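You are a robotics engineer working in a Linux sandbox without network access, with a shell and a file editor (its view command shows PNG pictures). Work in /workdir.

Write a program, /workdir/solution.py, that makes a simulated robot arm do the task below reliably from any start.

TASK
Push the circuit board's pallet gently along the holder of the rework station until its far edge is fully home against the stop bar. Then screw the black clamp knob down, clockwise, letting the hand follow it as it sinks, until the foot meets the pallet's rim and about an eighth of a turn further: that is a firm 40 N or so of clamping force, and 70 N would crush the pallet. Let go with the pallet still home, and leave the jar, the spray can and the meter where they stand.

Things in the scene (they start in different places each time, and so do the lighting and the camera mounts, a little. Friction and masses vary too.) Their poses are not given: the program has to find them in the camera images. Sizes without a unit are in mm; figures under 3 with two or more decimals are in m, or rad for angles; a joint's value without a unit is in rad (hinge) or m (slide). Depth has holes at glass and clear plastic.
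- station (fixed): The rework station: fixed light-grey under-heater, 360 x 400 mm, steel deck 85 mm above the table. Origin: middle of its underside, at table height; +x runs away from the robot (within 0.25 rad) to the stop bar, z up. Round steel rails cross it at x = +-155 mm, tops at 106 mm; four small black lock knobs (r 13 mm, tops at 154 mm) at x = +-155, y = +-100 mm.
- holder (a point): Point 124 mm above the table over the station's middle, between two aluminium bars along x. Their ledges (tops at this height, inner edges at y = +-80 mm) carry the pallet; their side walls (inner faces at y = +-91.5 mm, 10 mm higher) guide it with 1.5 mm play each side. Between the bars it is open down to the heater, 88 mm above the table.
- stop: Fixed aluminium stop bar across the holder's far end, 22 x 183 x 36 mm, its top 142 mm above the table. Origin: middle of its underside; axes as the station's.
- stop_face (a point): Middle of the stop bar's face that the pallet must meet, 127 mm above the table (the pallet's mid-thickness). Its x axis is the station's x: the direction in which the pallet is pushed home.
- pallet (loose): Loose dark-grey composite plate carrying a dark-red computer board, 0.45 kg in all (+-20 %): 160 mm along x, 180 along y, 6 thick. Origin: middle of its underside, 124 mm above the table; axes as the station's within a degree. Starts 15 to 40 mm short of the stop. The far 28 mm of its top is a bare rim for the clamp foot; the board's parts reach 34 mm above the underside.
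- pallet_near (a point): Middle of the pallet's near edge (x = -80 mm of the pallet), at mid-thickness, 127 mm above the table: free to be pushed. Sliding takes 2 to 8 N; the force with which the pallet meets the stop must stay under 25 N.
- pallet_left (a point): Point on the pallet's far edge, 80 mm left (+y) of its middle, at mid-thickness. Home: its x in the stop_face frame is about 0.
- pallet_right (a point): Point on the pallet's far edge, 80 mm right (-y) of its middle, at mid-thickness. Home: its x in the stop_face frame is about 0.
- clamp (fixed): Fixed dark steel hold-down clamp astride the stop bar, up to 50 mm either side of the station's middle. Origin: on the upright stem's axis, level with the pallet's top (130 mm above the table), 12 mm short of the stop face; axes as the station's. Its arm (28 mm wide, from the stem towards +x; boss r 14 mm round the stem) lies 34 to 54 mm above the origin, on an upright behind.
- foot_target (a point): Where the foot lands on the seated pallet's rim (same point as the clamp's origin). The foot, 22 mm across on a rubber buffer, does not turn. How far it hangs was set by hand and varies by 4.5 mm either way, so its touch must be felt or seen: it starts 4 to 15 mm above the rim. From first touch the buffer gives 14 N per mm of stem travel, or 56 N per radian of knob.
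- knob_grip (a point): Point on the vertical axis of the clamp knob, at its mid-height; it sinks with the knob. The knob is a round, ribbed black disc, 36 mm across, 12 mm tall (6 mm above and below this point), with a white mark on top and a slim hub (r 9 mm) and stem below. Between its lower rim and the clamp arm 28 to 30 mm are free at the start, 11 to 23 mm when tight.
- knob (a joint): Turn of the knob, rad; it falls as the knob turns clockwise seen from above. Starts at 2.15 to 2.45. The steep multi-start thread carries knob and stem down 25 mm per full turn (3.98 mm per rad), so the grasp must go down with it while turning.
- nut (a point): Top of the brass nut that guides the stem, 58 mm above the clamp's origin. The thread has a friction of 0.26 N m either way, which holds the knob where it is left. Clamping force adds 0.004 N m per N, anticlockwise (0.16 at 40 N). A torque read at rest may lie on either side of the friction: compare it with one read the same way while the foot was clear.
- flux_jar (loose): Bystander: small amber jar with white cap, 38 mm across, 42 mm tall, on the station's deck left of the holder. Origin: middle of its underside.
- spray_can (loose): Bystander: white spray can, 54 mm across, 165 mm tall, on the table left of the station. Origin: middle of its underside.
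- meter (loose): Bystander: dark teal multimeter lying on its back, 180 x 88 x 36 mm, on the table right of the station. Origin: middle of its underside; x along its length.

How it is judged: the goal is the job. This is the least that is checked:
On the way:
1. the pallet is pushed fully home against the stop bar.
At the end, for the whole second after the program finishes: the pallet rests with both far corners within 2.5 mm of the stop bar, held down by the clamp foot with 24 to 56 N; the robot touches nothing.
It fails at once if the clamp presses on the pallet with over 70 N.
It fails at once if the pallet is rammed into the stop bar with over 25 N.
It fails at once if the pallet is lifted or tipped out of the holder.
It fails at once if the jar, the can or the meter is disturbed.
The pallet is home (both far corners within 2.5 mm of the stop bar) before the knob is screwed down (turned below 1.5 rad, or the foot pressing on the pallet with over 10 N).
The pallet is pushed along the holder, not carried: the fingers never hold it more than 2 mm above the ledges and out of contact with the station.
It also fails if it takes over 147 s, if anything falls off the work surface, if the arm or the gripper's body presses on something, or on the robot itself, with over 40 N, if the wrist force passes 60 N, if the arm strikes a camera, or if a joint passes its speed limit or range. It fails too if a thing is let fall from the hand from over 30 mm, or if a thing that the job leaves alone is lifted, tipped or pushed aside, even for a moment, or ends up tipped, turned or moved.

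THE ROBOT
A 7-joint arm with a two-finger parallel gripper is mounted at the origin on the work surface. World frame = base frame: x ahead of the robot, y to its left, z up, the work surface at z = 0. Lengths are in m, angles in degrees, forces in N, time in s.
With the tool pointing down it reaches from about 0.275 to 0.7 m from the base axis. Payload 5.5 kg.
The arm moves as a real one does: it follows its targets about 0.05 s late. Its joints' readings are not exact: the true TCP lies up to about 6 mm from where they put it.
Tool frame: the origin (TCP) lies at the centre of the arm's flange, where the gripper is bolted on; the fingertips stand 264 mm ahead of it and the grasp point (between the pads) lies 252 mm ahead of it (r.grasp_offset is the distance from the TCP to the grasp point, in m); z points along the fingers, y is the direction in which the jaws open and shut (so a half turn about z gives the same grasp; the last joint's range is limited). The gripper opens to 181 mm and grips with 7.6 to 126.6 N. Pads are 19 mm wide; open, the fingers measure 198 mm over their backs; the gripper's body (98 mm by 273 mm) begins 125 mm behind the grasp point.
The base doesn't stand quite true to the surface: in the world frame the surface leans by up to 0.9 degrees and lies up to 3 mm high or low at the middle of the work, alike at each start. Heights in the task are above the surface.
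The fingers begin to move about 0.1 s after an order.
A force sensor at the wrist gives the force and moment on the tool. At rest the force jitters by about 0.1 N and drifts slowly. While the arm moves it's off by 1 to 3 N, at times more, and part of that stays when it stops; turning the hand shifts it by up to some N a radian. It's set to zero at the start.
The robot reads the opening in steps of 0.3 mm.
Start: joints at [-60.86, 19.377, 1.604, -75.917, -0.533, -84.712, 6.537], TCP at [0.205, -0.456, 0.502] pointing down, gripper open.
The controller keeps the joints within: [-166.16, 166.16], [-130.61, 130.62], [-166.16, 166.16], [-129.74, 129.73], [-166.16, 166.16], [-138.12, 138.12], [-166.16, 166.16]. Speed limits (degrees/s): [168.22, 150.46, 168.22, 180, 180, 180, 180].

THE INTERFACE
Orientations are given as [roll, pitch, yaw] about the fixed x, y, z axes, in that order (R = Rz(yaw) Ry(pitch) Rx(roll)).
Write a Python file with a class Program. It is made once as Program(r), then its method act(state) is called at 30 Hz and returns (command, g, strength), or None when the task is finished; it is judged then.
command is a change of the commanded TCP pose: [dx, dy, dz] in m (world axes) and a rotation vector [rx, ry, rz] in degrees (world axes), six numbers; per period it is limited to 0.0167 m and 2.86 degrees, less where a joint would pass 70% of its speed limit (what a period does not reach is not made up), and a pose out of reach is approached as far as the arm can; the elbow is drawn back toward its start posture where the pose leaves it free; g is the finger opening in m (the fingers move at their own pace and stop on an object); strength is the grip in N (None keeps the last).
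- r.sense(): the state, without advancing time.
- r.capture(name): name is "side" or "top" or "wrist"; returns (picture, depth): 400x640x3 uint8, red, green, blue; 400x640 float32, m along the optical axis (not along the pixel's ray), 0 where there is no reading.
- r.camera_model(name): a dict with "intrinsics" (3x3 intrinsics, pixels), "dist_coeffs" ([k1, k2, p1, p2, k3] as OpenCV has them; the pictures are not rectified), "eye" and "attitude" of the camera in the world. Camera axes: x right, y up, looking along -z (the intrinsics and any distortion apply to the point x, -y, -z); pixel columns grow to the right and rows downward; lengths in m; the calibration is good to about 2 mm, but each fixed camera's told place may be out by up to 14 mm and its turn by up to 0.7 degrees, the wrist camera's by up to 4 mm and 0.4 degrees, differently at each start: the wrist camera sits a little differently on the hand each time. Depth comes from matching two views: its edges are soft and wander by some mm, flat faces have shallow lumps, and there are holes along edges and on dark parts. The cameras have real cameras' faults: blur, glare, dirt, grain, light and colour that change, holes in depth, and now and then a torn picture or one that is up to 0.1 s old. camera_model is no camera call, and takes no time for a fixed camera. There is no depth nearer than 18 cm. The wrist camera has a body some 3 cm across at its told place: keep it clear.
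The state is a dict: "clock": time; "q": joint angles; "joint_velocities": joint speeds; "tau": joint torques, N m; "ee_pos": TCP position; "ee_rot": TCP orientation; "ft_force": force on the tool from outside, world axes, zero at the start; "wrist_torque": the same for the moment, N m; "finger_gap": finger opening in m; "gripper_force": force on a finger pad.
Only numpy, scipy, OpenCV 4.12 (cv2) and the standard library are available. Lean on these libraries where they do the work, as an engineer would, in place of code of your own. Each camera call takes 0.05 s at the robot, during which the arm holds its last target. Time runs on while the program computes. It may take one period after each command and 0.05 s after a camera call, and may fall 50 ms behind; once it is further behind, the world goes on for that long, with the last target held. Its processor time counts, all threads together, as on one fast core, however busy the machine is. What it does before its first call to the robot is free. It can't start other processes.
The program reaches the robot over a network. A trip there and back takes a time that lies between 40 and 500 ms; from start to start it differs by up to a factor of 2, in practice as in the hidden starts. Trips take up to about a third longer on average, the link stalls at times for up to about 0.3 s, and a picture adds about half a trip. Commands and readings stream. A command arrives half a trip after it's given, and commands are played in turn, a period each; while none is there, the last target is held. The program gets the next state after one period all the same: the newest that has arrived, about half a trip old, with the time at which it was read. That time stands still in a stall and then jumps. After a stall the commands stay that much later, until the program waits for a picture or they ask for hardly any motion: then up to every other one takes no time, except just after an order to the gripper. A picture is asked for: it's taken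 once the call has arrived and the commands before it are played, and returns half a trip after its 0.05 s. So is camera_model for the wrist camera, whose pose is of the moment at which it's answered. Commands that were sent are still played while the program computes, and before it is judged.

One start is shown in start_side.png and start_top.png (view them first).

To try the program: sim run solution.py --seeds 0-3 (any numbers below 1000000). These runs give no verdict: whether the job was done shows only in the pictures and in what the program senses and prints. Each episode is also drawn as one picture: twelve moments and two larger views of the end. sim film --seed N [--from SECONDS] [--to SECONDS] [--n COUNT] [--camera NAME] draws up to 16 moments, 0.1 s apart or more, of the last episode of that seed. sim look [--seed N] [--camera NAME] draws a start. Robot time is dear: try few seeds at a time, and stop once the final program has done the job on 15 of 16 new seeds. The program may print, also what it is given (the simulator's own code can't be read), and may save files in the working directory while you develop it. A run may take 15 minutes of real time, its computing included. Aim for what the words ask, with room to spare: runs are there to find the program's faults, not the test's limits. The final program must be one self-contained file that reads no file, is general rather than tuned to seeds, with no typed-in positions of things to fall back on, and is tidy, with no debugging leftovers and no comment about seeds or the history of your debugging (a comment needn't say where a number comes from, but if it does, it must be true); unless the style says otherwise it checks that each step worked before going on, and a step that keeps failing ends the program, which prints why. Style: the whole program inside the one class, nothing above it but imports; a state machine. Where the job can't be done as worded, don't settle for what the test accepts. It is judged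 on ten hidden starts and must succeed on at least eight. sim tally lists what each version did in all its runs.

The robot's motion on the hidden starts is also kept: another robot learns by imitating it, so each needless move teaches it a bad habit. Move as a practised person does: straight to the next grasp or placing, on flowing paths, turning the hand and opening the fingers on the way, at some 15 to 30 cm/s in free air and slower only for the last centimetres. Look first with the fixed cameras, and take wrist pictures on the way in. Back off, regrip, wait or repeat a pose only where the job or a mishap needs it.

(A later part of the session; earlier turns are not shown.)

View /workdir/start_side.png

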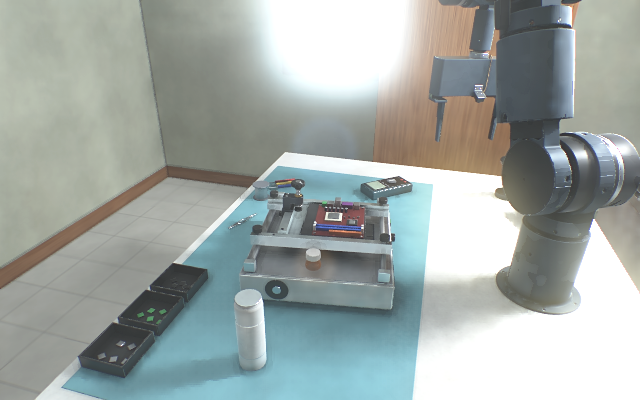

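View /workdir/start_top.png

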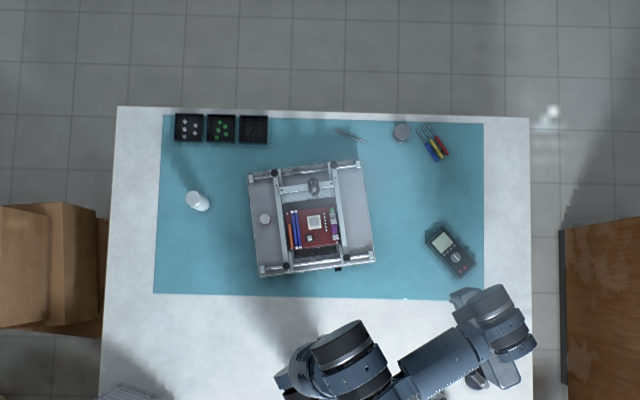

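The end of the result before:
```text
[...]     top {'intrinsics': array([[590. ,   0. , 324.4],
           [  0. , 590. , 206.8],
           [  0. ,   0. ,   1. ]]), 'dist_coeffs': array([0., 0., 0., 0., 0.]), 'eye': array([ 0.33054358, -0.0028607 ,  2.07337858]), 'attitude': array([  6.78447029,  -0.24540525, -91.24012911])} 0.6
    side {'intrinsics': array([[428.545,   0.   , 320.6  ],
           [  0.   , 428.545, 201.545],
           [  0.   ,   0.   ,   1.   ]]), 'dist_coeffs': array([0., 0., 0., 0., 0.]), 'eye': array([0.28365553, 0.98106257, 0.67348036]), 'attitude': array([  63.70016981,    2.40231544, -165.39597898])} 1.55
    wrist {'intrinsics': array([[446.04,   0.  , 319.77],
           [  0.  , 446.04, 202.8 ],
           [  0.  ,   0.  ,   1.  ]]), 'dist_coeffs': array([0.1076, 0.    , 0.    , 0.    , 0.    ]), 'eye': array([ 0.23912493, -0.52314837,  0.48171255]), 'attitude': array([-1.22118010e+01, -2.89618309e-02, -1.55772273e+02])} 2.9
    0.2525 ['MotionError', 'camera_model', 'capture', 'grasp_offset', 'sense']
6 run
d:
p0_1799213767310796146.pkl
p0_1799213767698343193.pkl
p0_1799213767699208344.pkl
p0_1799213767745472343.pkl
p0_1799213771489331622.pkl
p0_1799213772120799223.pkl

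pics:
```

```bash
cd /workdir; cat > u.py <<'E'
import numpy as np, cv2, pickle, glob
from scipy.spatial.transform import Rotation as Ro
np.set_printoptions(precision=4,suppress=True,linewidth=160)
def R(a): return Ro.from_euler('xyz',a,degrees=True).as_matrix()
def cloud(d,m):
    v,u=np.mgrid[:400,:640]
    n=cv2.undistortPoints(np.stack([u,v],-1).reshape(-1,1,2).astype(np.float32),m['intrinsics'],m['dist_coeffs']).reshape(400,640,2)
    p=np.stack([n[...,0]*d,-n[...,1]*d,-d],-1)
    return p@R(m['attitude']).T+m['eye']
def cm(z,a,b,ok=None):
    c=cv2.applyColorMap((np.clip((z-a)/(b-a),0,1)*255).astype(np.uint8),cv2.COLORMAP_TURBO)
    if ok is not None: c[~ok]=0
    return c
E
cat > v0.py <<'E'
from u import *
rows=[];rs=[]
for f in sorted(glob.glob('d/p0*')):
    o=pickle.load(open(f,'rb'))
    im,d,m=o['top'];P=cloud(d,m)
    rows.append(cv2.resize(np.vstack([im[120:320,220:420,::-1],cm(P[...,2],-.02,.22,d>0)[120:320,220:420]]),None,fx=2,fy=2,interpolation=cv2.INTER_CUBIC))
    im,d,m=o['side'];P=cloud(d,m)
    rs.append(cv2.resize(np.vstack([im[150:350,200:440,::-1],cm(P[...,2],-.02,.22,d>0)[150:350,200:440]]),None,fx=2,fy=2,interpolation=cv2.INTER_CUBIC))
cv2.imwrite('a.png',np.vstack([np.hstack(rows[:3]),np.hstack(rows[3:])]))
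cv2.imwrite('b.png',np.vstack([np.hstack(rs[:3]),np.hstack(rs[3:])]))
im,d,m=o['wrist'];cv2.imwrite('c.png',np.hstack([im[...,::-1],cm(d,.15,.6,d>0)]))
st=o['st'];Rt=R(st['ee_rot']);print(Rt.T@(m['eye']-st['ee_pos']),Rt.T@R(m['attitude']))
E
python3 v0.py
```

View /workdir/a.png

View /workdir/b.png

View /workdir/c.png

```text
[ 0.0752 -0.0039  0.0203] [[ 0.001   0.9776  0.2105]
 [ 1.     -0.0008 -0.0008]
 [-0.0006  0.2105 -0.9776]]
```

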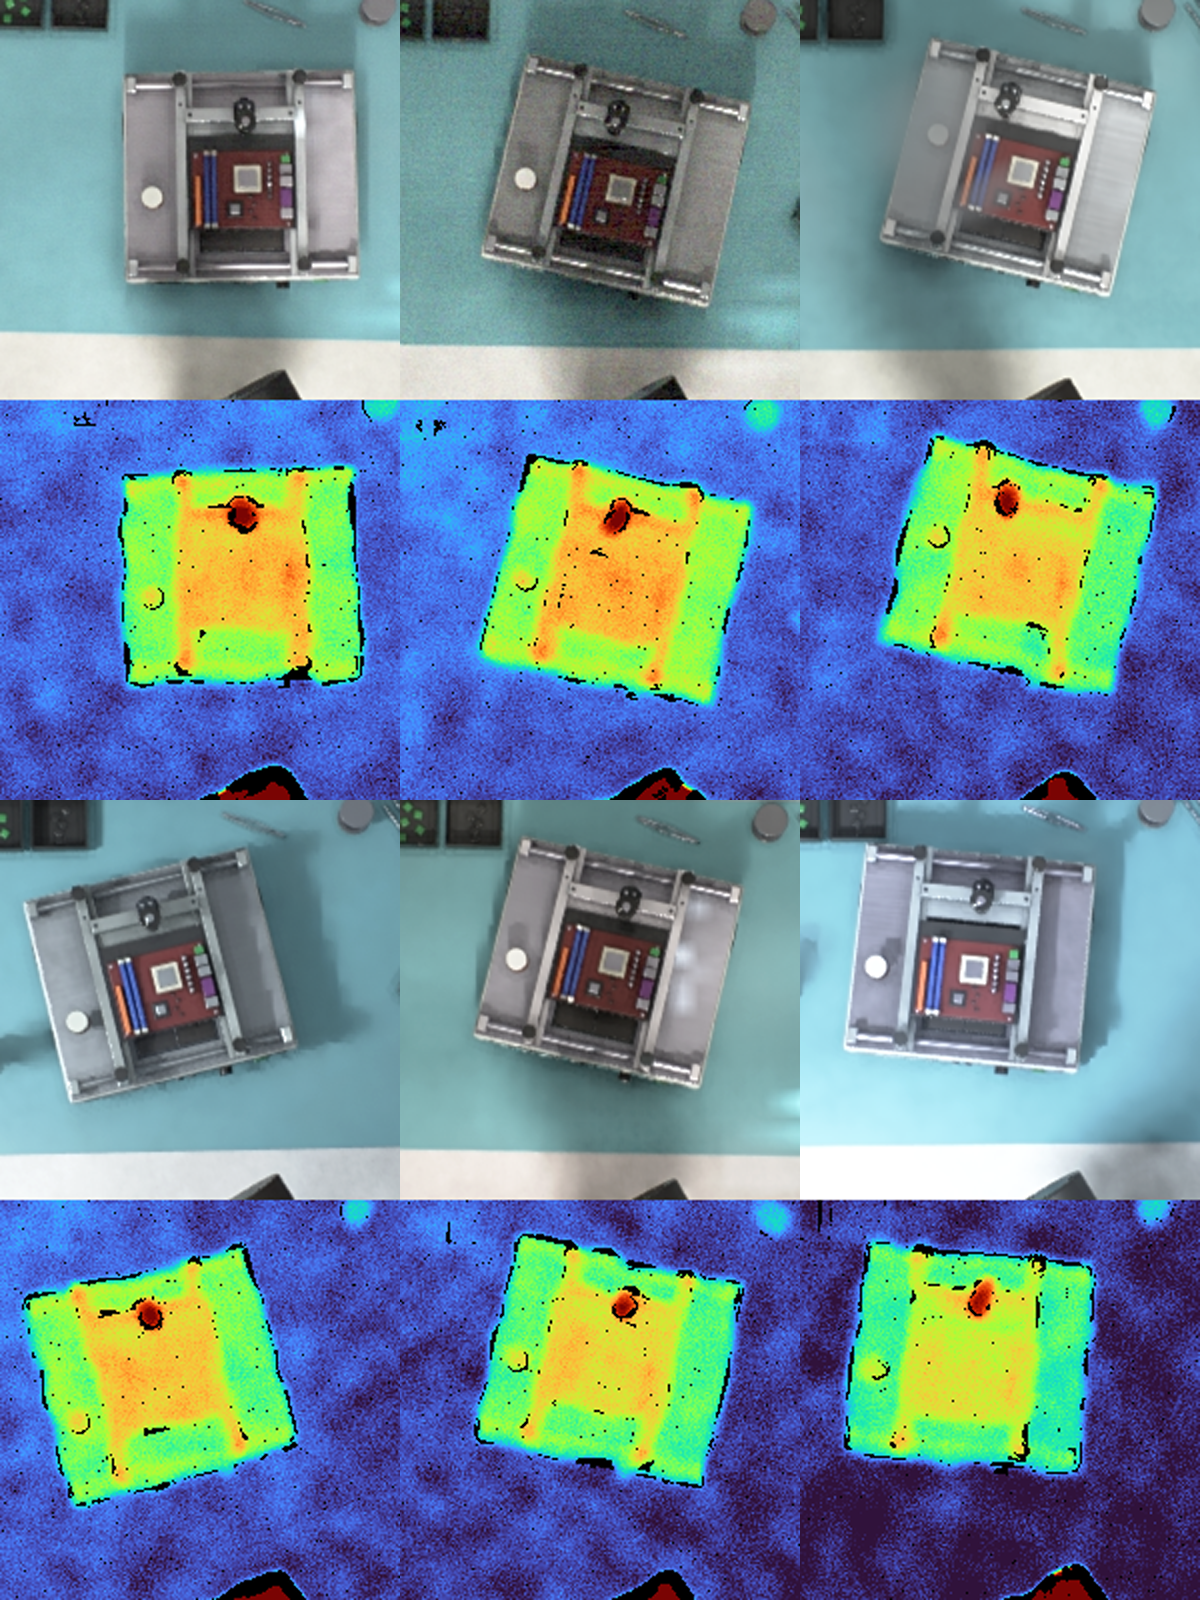

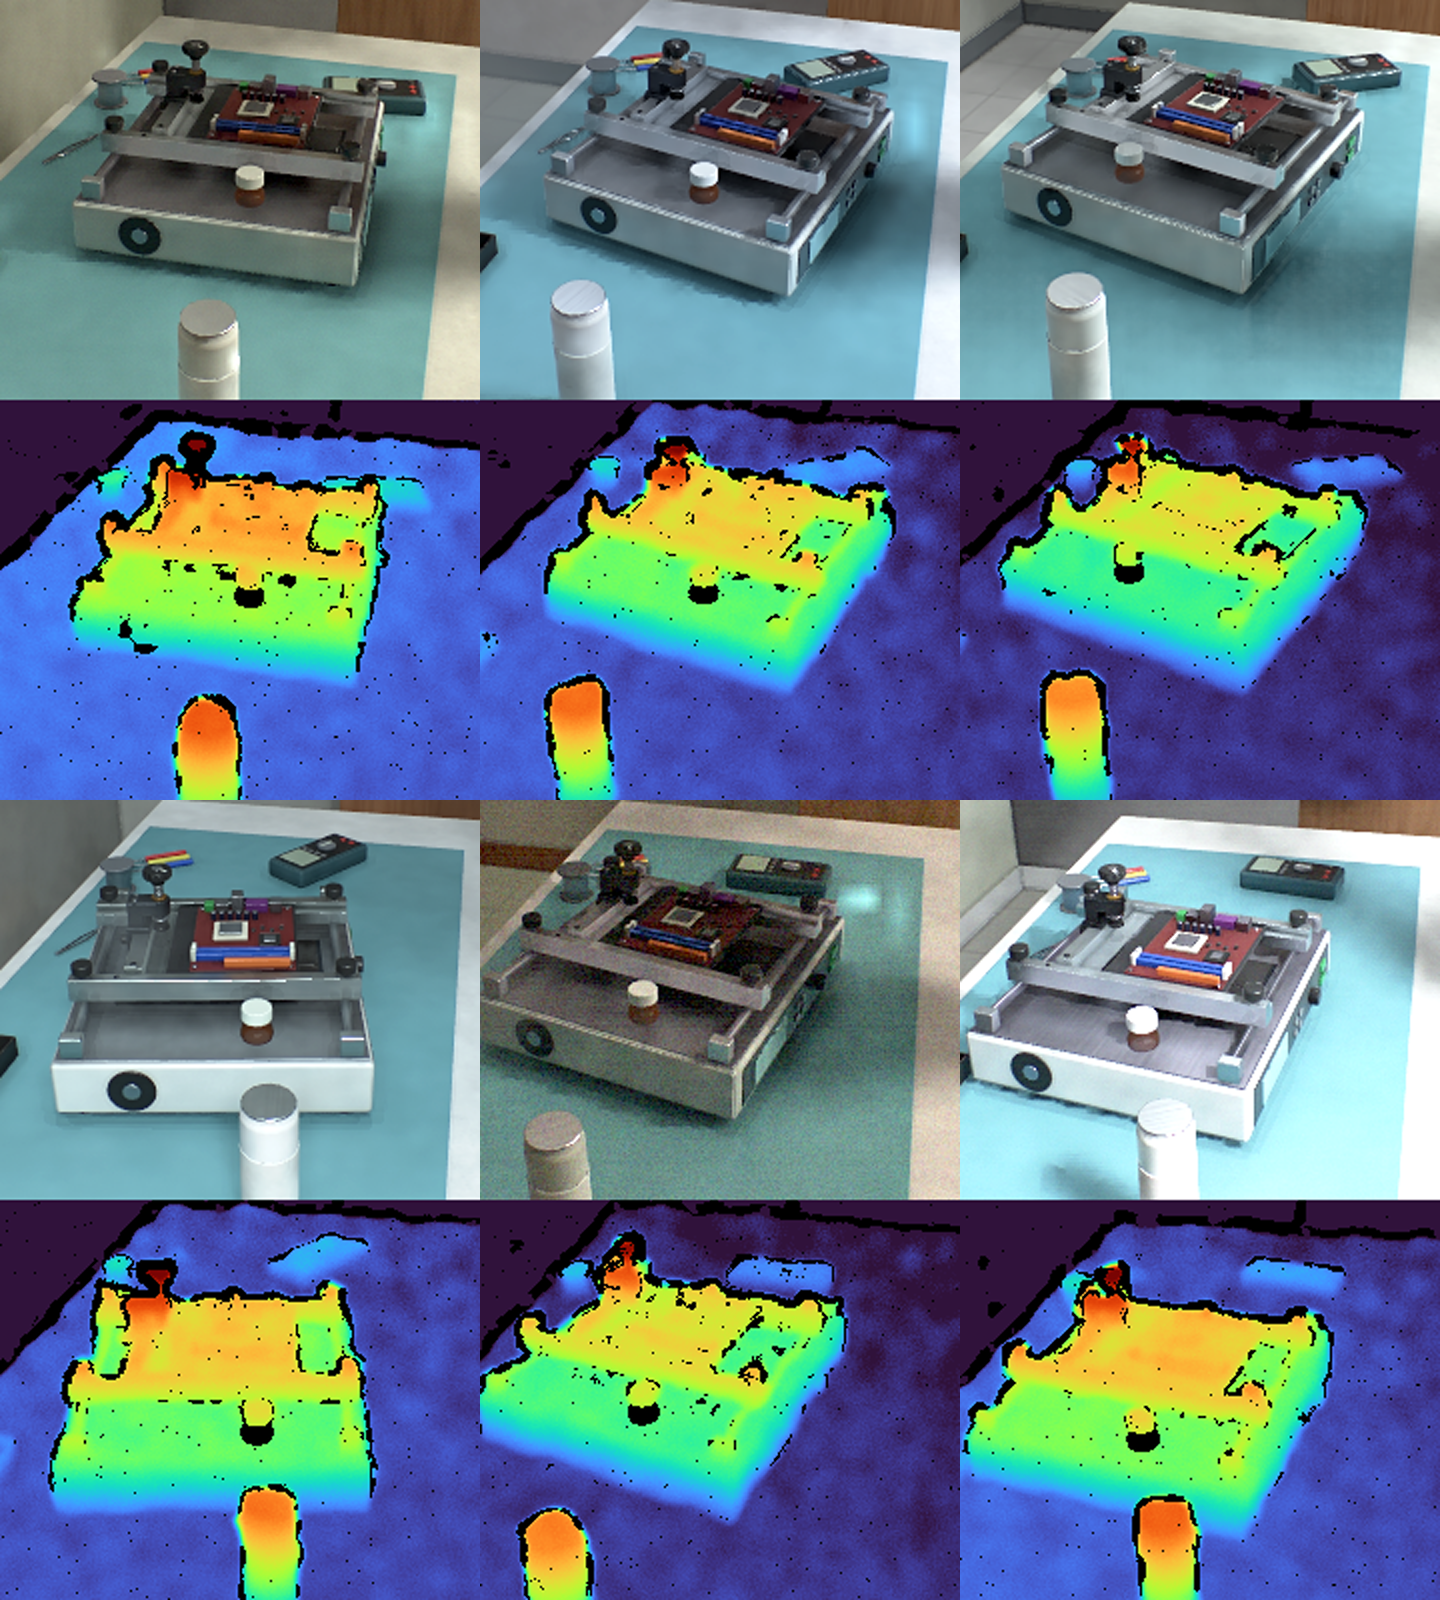

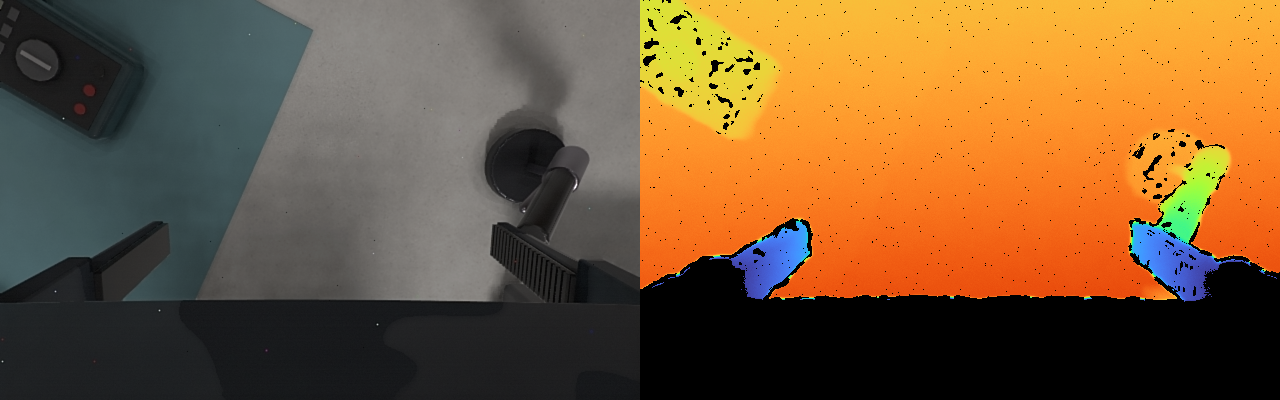

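```bash
cd /workdir; cat > v1.py <<'E'
from u import *
from scipy import ndimage as ni
for f in sorted(glob.glob('d/p0*')):
    o=pickle.load(open(f,'rb'))
    im,d,m=o['top'];P=cloud(d,m)
    x,y,z=P.transpose(2,0,1)
    reg=(d>0)&(x>.2)&(x<.9)&(abs(y)<.5)
    t=reg&(abs(z)<.04)
    for k in range(3):
        c=np.linalg.lstsq(np.c_[x[t],y[t],np.ones(t.sum())],z[t],rcond=None)[0]
        h=z-(c[0]*x+c[1]*y+c[2]); t=reg&(abs(h)<.015)
    mk=(reg&(h>.045)&(h<.27)).astype(np.uint8)
    mk=cv2.morphologyEx(mk,cv2.MORPH_CLOSE,np.ones((3,3)));mk=cv2.morphologyEx(ni.binary_fill_holes(mk).astype(np.uint8),cv2.MORPH_OPEN,np.ones((5,5)))
    l,n=ni.label(mk);b=(l==1+np.argmax(np.bincount(l.ravel())[1:]))&reg
    print(c,cv2.minAreaRect(P[b][:,:2].astype(np.float32)),P[b&(h>.19)].mean(0),h[b].max())
    im,d,m=o['wrist'];P=cloud(d,m)
    s=(d>0)&(P[...,2]>.08)&(P[...,2]<.225)
    print('  stand',np.percentile(P[s],[2,50,90,98],axis=0).T.ravel())
    st=o['st'];Q=(P-st['ee_pos'])@R(st['ee_rot'])
    for sg in(-1,1):
        s=(d>0)&(Q[...,2]<.28)&(Q[...,2]>.22)&(Q[...,1]*sg>0)
        print('  f',np.percentile(Q[s],[2,50,98],axis=0).T.ravel())
ims=[pickle.load(open(f,'rb'))['wrist'][0][190:310,60:620,::-1] for f in sorted(glob.glob('d/p0*'))]
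cv2.imwrite('a.png',cv2.resize(np.vstack(ims),None,fx=2,fy=2,interpolation=cv2.INTER_CUBIC))
E
python3 v1.py
```

View /workdir/a.png

```text
[ 0.0196 -0.006  -0.0019] ((0.560896098613739, -0.05802108347415924), (0.37346407771110535, 0.40457943081855774), 2.6202232837677) [ 0.6402 -0.0578  0.2198] 0.23173701546221898
  stand [ 0.0066  0.0442  0.0683  0.3988 -0.5609 -0.5205 -0.4729 -0.2884  0.0815  0.1274  0.1643  0.2117]
  f [-0.021   0.0024  0.0087 -0.1128 -0.0902 -0.0887  0.2206  0.2375  0.2715]
  f [-0.0206  0.0017  0.0089  0.0906  0.0918  0.1143  0.2205  0.2375  0.2694]
[ 0.0262  0.0093 -0.0033] ((0.5870072841644287, -0.02891811728477478), (0.4152357280254364, 0.3773573338985443), 77.9639892578125) [ 0.6661 -0.0259  0.2216] 0.22440490392323237
  stand [-0.0083  0.0425  0.0635  0.2994 -0.5595 -0.5188 -0.4956 -0.3577  0.0815  0.1309  0.1649  0.2136]
  f [-0.0274  0.0002  0.0063 -0.12   -0.0894 -0.0878  0.2205  0.2387  0.2729]
  f [-0.024  -0.0003  0.0062  0.091   0.0923  0.1151  0.2208  0.2384  0.2707]
[ 0.0152  0.0066 -0.0072] ((0.6003983020782471, -0.03374683856964111), (0.41746997833251953, 0.38114145398139954), 75.76969146728516) [ 0.6844 -0.0163  0.2123] 0.22800007211618883
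  stand [-0.0201  0.0436  0.0641  0.3058 -0.5584 -0.5187 -0.4771 -0.3402  0.0824  0.1302  0.1659  0.209 ]
  f [-0.0285 -0.0002  0.0071 -0.1212 -0.089  -0.0877  0.2206  0.2375  0.2714]
  f [-0.0289  0.001   0.008   0.091   0.0922  0.1168  0.2206  0.2374  0.2723]
[ 0.0136  0.0169 -0.0044] ((0.5739828944206238, 0.10053867101669312), (0.37961646914482117, 0.40906354784965515), 12.533977508544922) [0.6495 0.105  0.2135] 0.228982136458597
  stand [ 0.0049  0.0446  0.0709  0.3282 -0.5576 -0.5189 -0.4922 -0.3402  0.0817  0.121   0.1654  0.2172]
  f [-0.0252  0.0006  0.0067 -0.1192 -0.093  -0.0914  0.2205  0.2384  0.2704]
  f [-0.0212  0.0014  0.0078  0.0876  0.0888  0.108   0.2205  0.2385  0.2705]
[ 0.0142  0.0098 -0.0116] ((0.6021624803543091, 0.0035707205533981323), (0.40736302733421326, 0.3702751696109772), 77.41011047363281) [ 0.6678 -0.0203  0.2052] 0.22921533658638316
  stand [ 0.0125  0.0466  0.0658  0.2999 -0.5612 -0.5234 -0.502  -0.3859  0.0818  0.1297  0.163   0.2167]
  f [-0.0188  0.0024  0.0095 -0.1109 -0.0902 -0.0889  0.2205  0.2388  0.2708]
  f [-0.0168  0.0039  0.0109  0.0901  0.0913  0.1177  0.2206  0.2398  0.2717]
[ 0.0178  0.0049 -0.0223] ((0.6030089259147644, 0.05232164263725281), (0.41802629828453064, 0.3748081922531128), 81.83196258544922) [0.6754 0.029  0.1989] 0.23649217687541563
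  stand [ 0.0101  0.0455  0.0689  0.3061 -0.5636 -0.5245 -0.5033 -0.3748  0.0818  0.1292  0.1658  0.2167]
  f [-0.0126  0.0053  0.012  -0.1096 -0.0887 -0.0874  0.2205  0.2368  0.2708]
  f [-0.0173  0.0052  0.0121  0.0911  0.0924  0.1192  0.2206  0.2374  0.2713]
```

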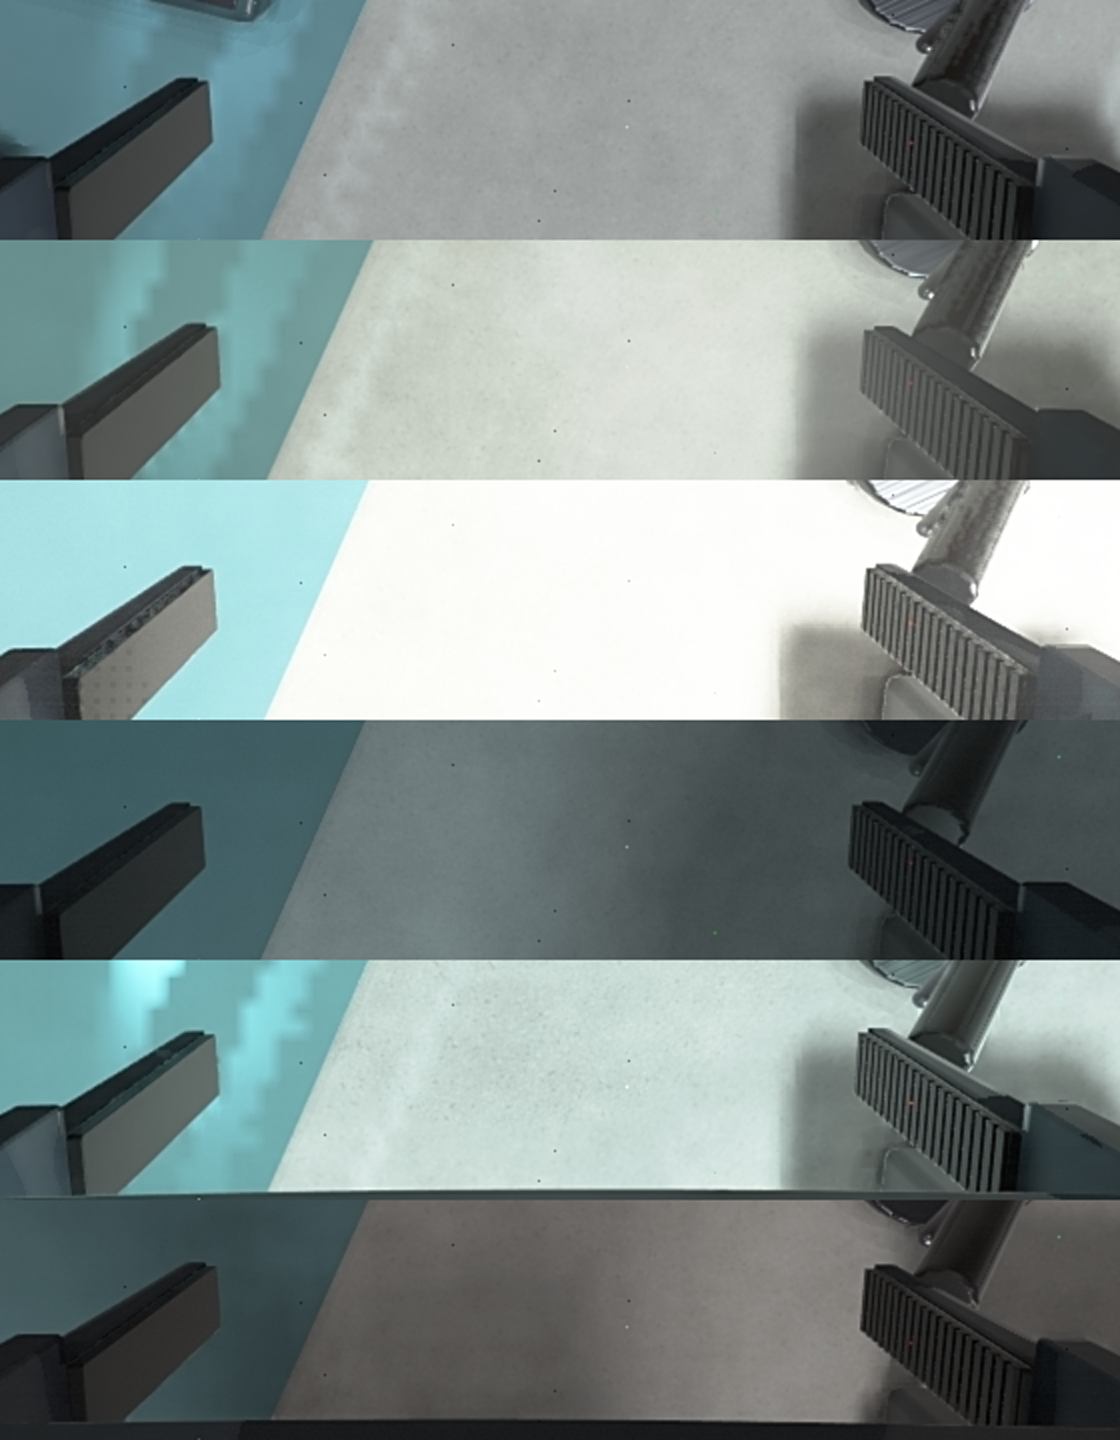

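```bash
cd /workdir; cat > probe1.py <<'E'
import numpy as np, pickle, time, cv2
from scipy import ndimage as ni
from scipy.spatial.transform import Rotation as Ro
def R(a): return Ro.from_euler('xyz',a,degrees=True).as_matrix()
def cloud(d,m):
    v,u=np.mgrid[:400,:640]
    n=cv2.undistortPoints(np.stack([u,v],-1).reshape(-1,1,2).astype(np.float32),m['intrinsics'],m['dist_coeffs']).reshape(400,640,2)
    return np.stack([n[...,0]*d,-n[...,1]*d,-d],-1)@R(m['attitude']).T+m['eye']
class Program:
    def __init__(s,r): s.r=r; s.gen=s.run(); s.g=.181; s.out=[]
    def act(s,st):
        s.st=st; return next(s.gen,None)
    def move(s,p,yaw):
        p=np.array(p)+[0,0,.264]; dp=p-s.p; dy=yaw-s.yaw
        n=int(30*max(np.linalg.norm(dp)/.2,abs(dy)/50,.5))
        t=np.linspace(0,1,n+1);
        for k in np.diff(3*t*t-2*t**3): yield np.r_[dp*k,0,0,dy*k],s.g,20
        s.p=p;s.yaw=yaw
        for k in range(8): yield np.zeros(6),s.g,20
    def snap(s):
        im,d=s.r.capture('wrist');m=s.r.camera_model('wrist');st=s.r.sense();s.out.append((im,d,m,st))
        print(st['clock'],(st['ee_pos']-s.p).round(4),st['ee_rot'].round(2),round(s.yaw,2),st['q'].round(1),st['ft_force'].round(2),st['wrist_torque'].round(3),st['finger_gap'])
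        return cloud(d,m),d
    def run(s):
        s.p=s.st['ee_pos'].copy();s.yaw=s.st['ee_rot'][2]
        im,d=s.r.capture('top');m=s.r.camera_model('top');P=cloud(d,m);s.out.append((im,d,m,s.st))
        x,y,z=P.transpose(2,0,1)
        reg=(d>0)&(x>.2)&(x<.9)&(abs(y)<.5);t=reg&(abs(z)<.04)
        for k in range(3):
            c=np.linalg.lstsq(np.c_[x[t],y[t],np.ones(t.sum())],z[t],rcond=None)[0]
            h=z-(c[0]*x+c[1]*y+c[2]); t=reg&(abs(h)<.015)
        mk=(reg&(h>.045)&(h<.27)).astype(np.uint8)
        mk=cv2.morphologyEx(mk,cv2.MORPH_CLOSE,np.ones((3,3)));mk=cv2.morphologyEx(ni.binary_fill_holes(mk).astype(np.uint8),cv2.MORPH_OPEN,np.ones((5,5)))
        l,n=ni.label(mk);b=(l==1+np.argmax(np.bincount(l.ravel())[1:]))&reg
        c,_,a=cv2.minAreaRect(P[b][:,:2].astype(np.float32));a=(a+45)%90-45
        ex=np.array([np.cos(np.radians(a)),np.sin(np.radians(a))]);print(c,a)
        s.snap(); s.g=.04
        yield from s.move([*(c-.06*ex),.26],a+90)
        P,d=s.snap()
        k=(d>0)&(P[...,2]>.205)&(P[...,2]<.24)&(np.linalg.norm(P[...,:2]-c-.075*ex,axis=-1)<.08)
        kn=np.median(P[k],0);print('knob',kn,k.sum())
        s.g=.07
        for yaw in (130,40,-50,-135):
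            yield from s.move([*kn[:2],.25],yaw+np.degrees(np.arctan2(kn[1],kn[0]))); s.snap()
        pickle.dump(s.out,open('d/p1_%d.pkl'%(time.time_ns()),'wb'))
E
sim run probe1.py --seeds 0-2
cat > v2.py <<'E'
from u import *
A=[];B=[]
for f in sorted(glob.glob('d/p1*')):
    o=pickle.load(open(f,'rb'))
    for i,L in((2,A),(3,B)):
        im,d,m,st=o[i];P=cloud(d,m);L.append(np.hstack([im[...,::-1],cm(P[...,2],.07,.25,d>0)])[:310])
cv2.imwrite('a.png',cv2.resize(np.vstack(A),None,fx=1.5,fy=1.5));cv2.imwrite('b.png',cv2.resize(np.vstack(B),None,fx=1.5,fy=1.5))
E
python3 v2.py
```

View /workdir/a.png

View /workdir/b.png

```text
seed 0: ran (21.84 s, 0.12 s of it while the program computed)
  peaks (forces smoothed over 0.04 s; joint_speed as a share of its limit): {'wrist_N': 1.58, 'joint_speed': 0.42}
  printed:
    (0.6003983020782471, -0.03374683856964111) -14.230308532714844
    2.1417 [-0. -0. -0.] [-1.800e+02  6.000e-02 -6.583e+01] -65.83 [-60.9  19.4   1.6 -75.9  -0.5 -84.7   6.5] [0.16 0.1  0.07] [-0.01  -0.006 -0.002] 0.180762
    6.7083 [0.     0.0005 0.0003] [-1.7999e+02  2.0000e-02  7.5830e+01] 75.77 [-12.4  20.3  24.5 -70.8  -8.3 -90.6 -65.2] [ -7.61 -13.07  -0.09] [-0.426  0.243  0.151] 0.040044
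    knob [ 0.67056481 -0.01805789  0.23270374] 3072
    9.8 [-0.0001 -0.0003  0.0004] [-1.7997e+02  1.0000e-02  1.2843e+02] 128.46 [  -9.3   41.8   35.7  -36.4  -23.9 -106.2 -116.6] [ -1.05 -15.9   -0.16] [-0.534  0.042  0.137] 0.06993600000000001
    13.3667 [ 0.0001 -0.0001  0.0012] [ 1.7995e+02 -1.1000e-01  3.8430e+01] 38.46 [  -2.4   45.4   19.6  -28.6  -14.4 -107.1  -31.1] [-9.62 -8.26  0.04] [-0.269  0.315  0.114] 0.06993600000000001
    16.9083 [0.     0.0008 0.0006] [-1.7995e+02  3.0000e-02 -5.1460e+01] -51.54 [  -0.2   47.1   13.4  -25.7  -10.2 -107.7   57.3] [-1.81  0.17 -0.05] [0.017 0.072 0.002] 0.06993600000000001
    20.2583 [0.0001 0.0003 0.0001] [ 1.7995e+02  3.0000e-02 -1.3650e+02] -136.54 [   0.5   47.9   10.8  -24.6   -8.3 -107.9  141.7] [ 6.68 -6.4   0.1 ] [-0.217 -0.228  0.033] 0.06993600000000001
seed 1: ran (20.13 s, 0.12 s of it while the program computed)
  peaks (forces smoothed over 0.04 s; joint_speed as a share of its limit): {'wrist_N': 2.89, 'joint_speed': 0.42}
  printed:
    (0.5739828944206238, 0.10053867101669312) 12.533977508544922
    1.7167 [-0. -0.  0.] [-1.800e+02  6.000e-02 -6.583e+01] -65.83 [-60.9  19.4   1.6 -75.9  -0.5 -84.7   6.5] [0.04 0.01 0.08] [0.002 0.004 0.004] 0.180762
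    6.5667 [-0.0002 -0.0002  0.0005] [1.800e+02 5.000e-02 1.025e+02] 102.53 [ -1.1  17.5  23.9 -74.8  -7.  -89.2 -80.6] [-5.72  9.4   0.07] [0.06  0.023 0.102] 0.040044
    knob [0.65103702 0.08011159 0.23181406] 2041
    8.6333 [-0.0006 -0.0006  0.0018] [1.8000e+02 1.3000e-01 1.3694e+02] 137.02 [  -1.2   38.5   32.6  -42.5  -20.2 -102.8 -116.3] [-8.01  7.13  0.17] [0.061 0.043 0.051] 0.06993600000000001
    11.95 [0.0005 0.0005 0.0001] [-1.800e+02 -6.000e-02  4.703e+01] 47.02 [   6.7   42.4   15.2  -34.9  -10.4 -103.4  -31.4] [-0.44  8.86  0.19] [ 0.048 -0.015  0.146] 0.06993600000000001
    15.275 [-0.0002  0.0005 -0.    ] [ 1.7998e+02  1.0000e-01 -4.2930e+01] -42.98 [   9.2   44.2    8.1  -32.2   -5.8 -103.9   56.7] [ 1.31  1.83 -0.07] [ 0.023 -0.011  0.03 ] 0.06993600000000001
    18.5667 [0.0001 0.0004 0.0001] [ 1.7996e+02  3.0000e-02 -1.2794e+02] -127.98 [  10.2   45.     5.2  -31.    -3.7 -104.1  140.9] [-5.55 -0.56  0.32] [-0.001  0.03  -0.04 ] 0.06993600000000001
seed 2: ran (20.55 s, 0.11 s of it while the program computed)
  peaks (forces smoothed over 0.04 s; joint_speed as a share of its limit): {'wrist_N': 2.33, 'joint_speed': 0.41}
  printed:
    (0.5870072841644287, -0.02891811728477478) -12.0360107421875
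    1.7667 [-0.  0. -0.] [-1.800e+02  6.000e-02 -6.583e+01] -65.83 [-60.9  19.4   1.6 -75.9  -0.5 -84.7   6.5] [-0.1   0.17  0.02] [ 0.001 -0.001  0.004] 0.180762
    6.25 [-0.0001  0.      0.0004] [1.800e+02 4.000e-02 7.796e+01] 77.96 [-11.9  18.4  23.3 -73.4  -7.2 -89.6 -67.5] [-2.64  2.21  0.09] [ 0.001 -0.042  0.026] 0.040044
    knob [ 0.64412108 -0.03009211  0.23094017] 3015
    8.8167 [-0.0002 -0.0001  0.0003] [-179.95   -0.    127.3 ] 127.33 [ -11.3   36.4   31.2  -46.5  -18.2 -100.8 -116.2] [-3.42  1.   -0.  ] [-0.001 -0.027  0.044] 0.06993600000000001
    12.2083 [0.0001 0.0003 0.0011] [ 1.7996e+02 -8.0000e-02  3.7340e+01] 37.33 [  -2.7   40.2   13.   -39.1   -8.5 -101.3  -31.7] [-0.92  2.51  0.03] [-0.01  -0.017  0.006] 0.06993600000000001
    15.6167 [0.0001 0.0005 0.0004] [-1.7995e+02  4.0000e-02 -5.2620e+01] -52.67 [   0.2   42.2    5.5  -36.3   -3.7 -101.7   56.2] [0.04 0.6  0.14] [-0.014 -0.006 -0.006] 0.06993600000000001
    18.9417 [0.     0.0004 0.0003] [ 1.7994e+02  3.0000e-02 -1.3763e+02] -137.67 [   1.3   43.1    2.2  -35.1   -1.5 -101.9  140.3] [-1.93 -0.96  0.12] [ 0.011 -0.007  0.039] 0.06993600000000001
seed 0 drawn, picture: /workdir/pics/film_9_0.png
seed 1 drawn, picture: /workdir/pics/film_9_1.png
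seed 2 drawn, picture: /workdir/pics/film_9_2.png
3 run
```

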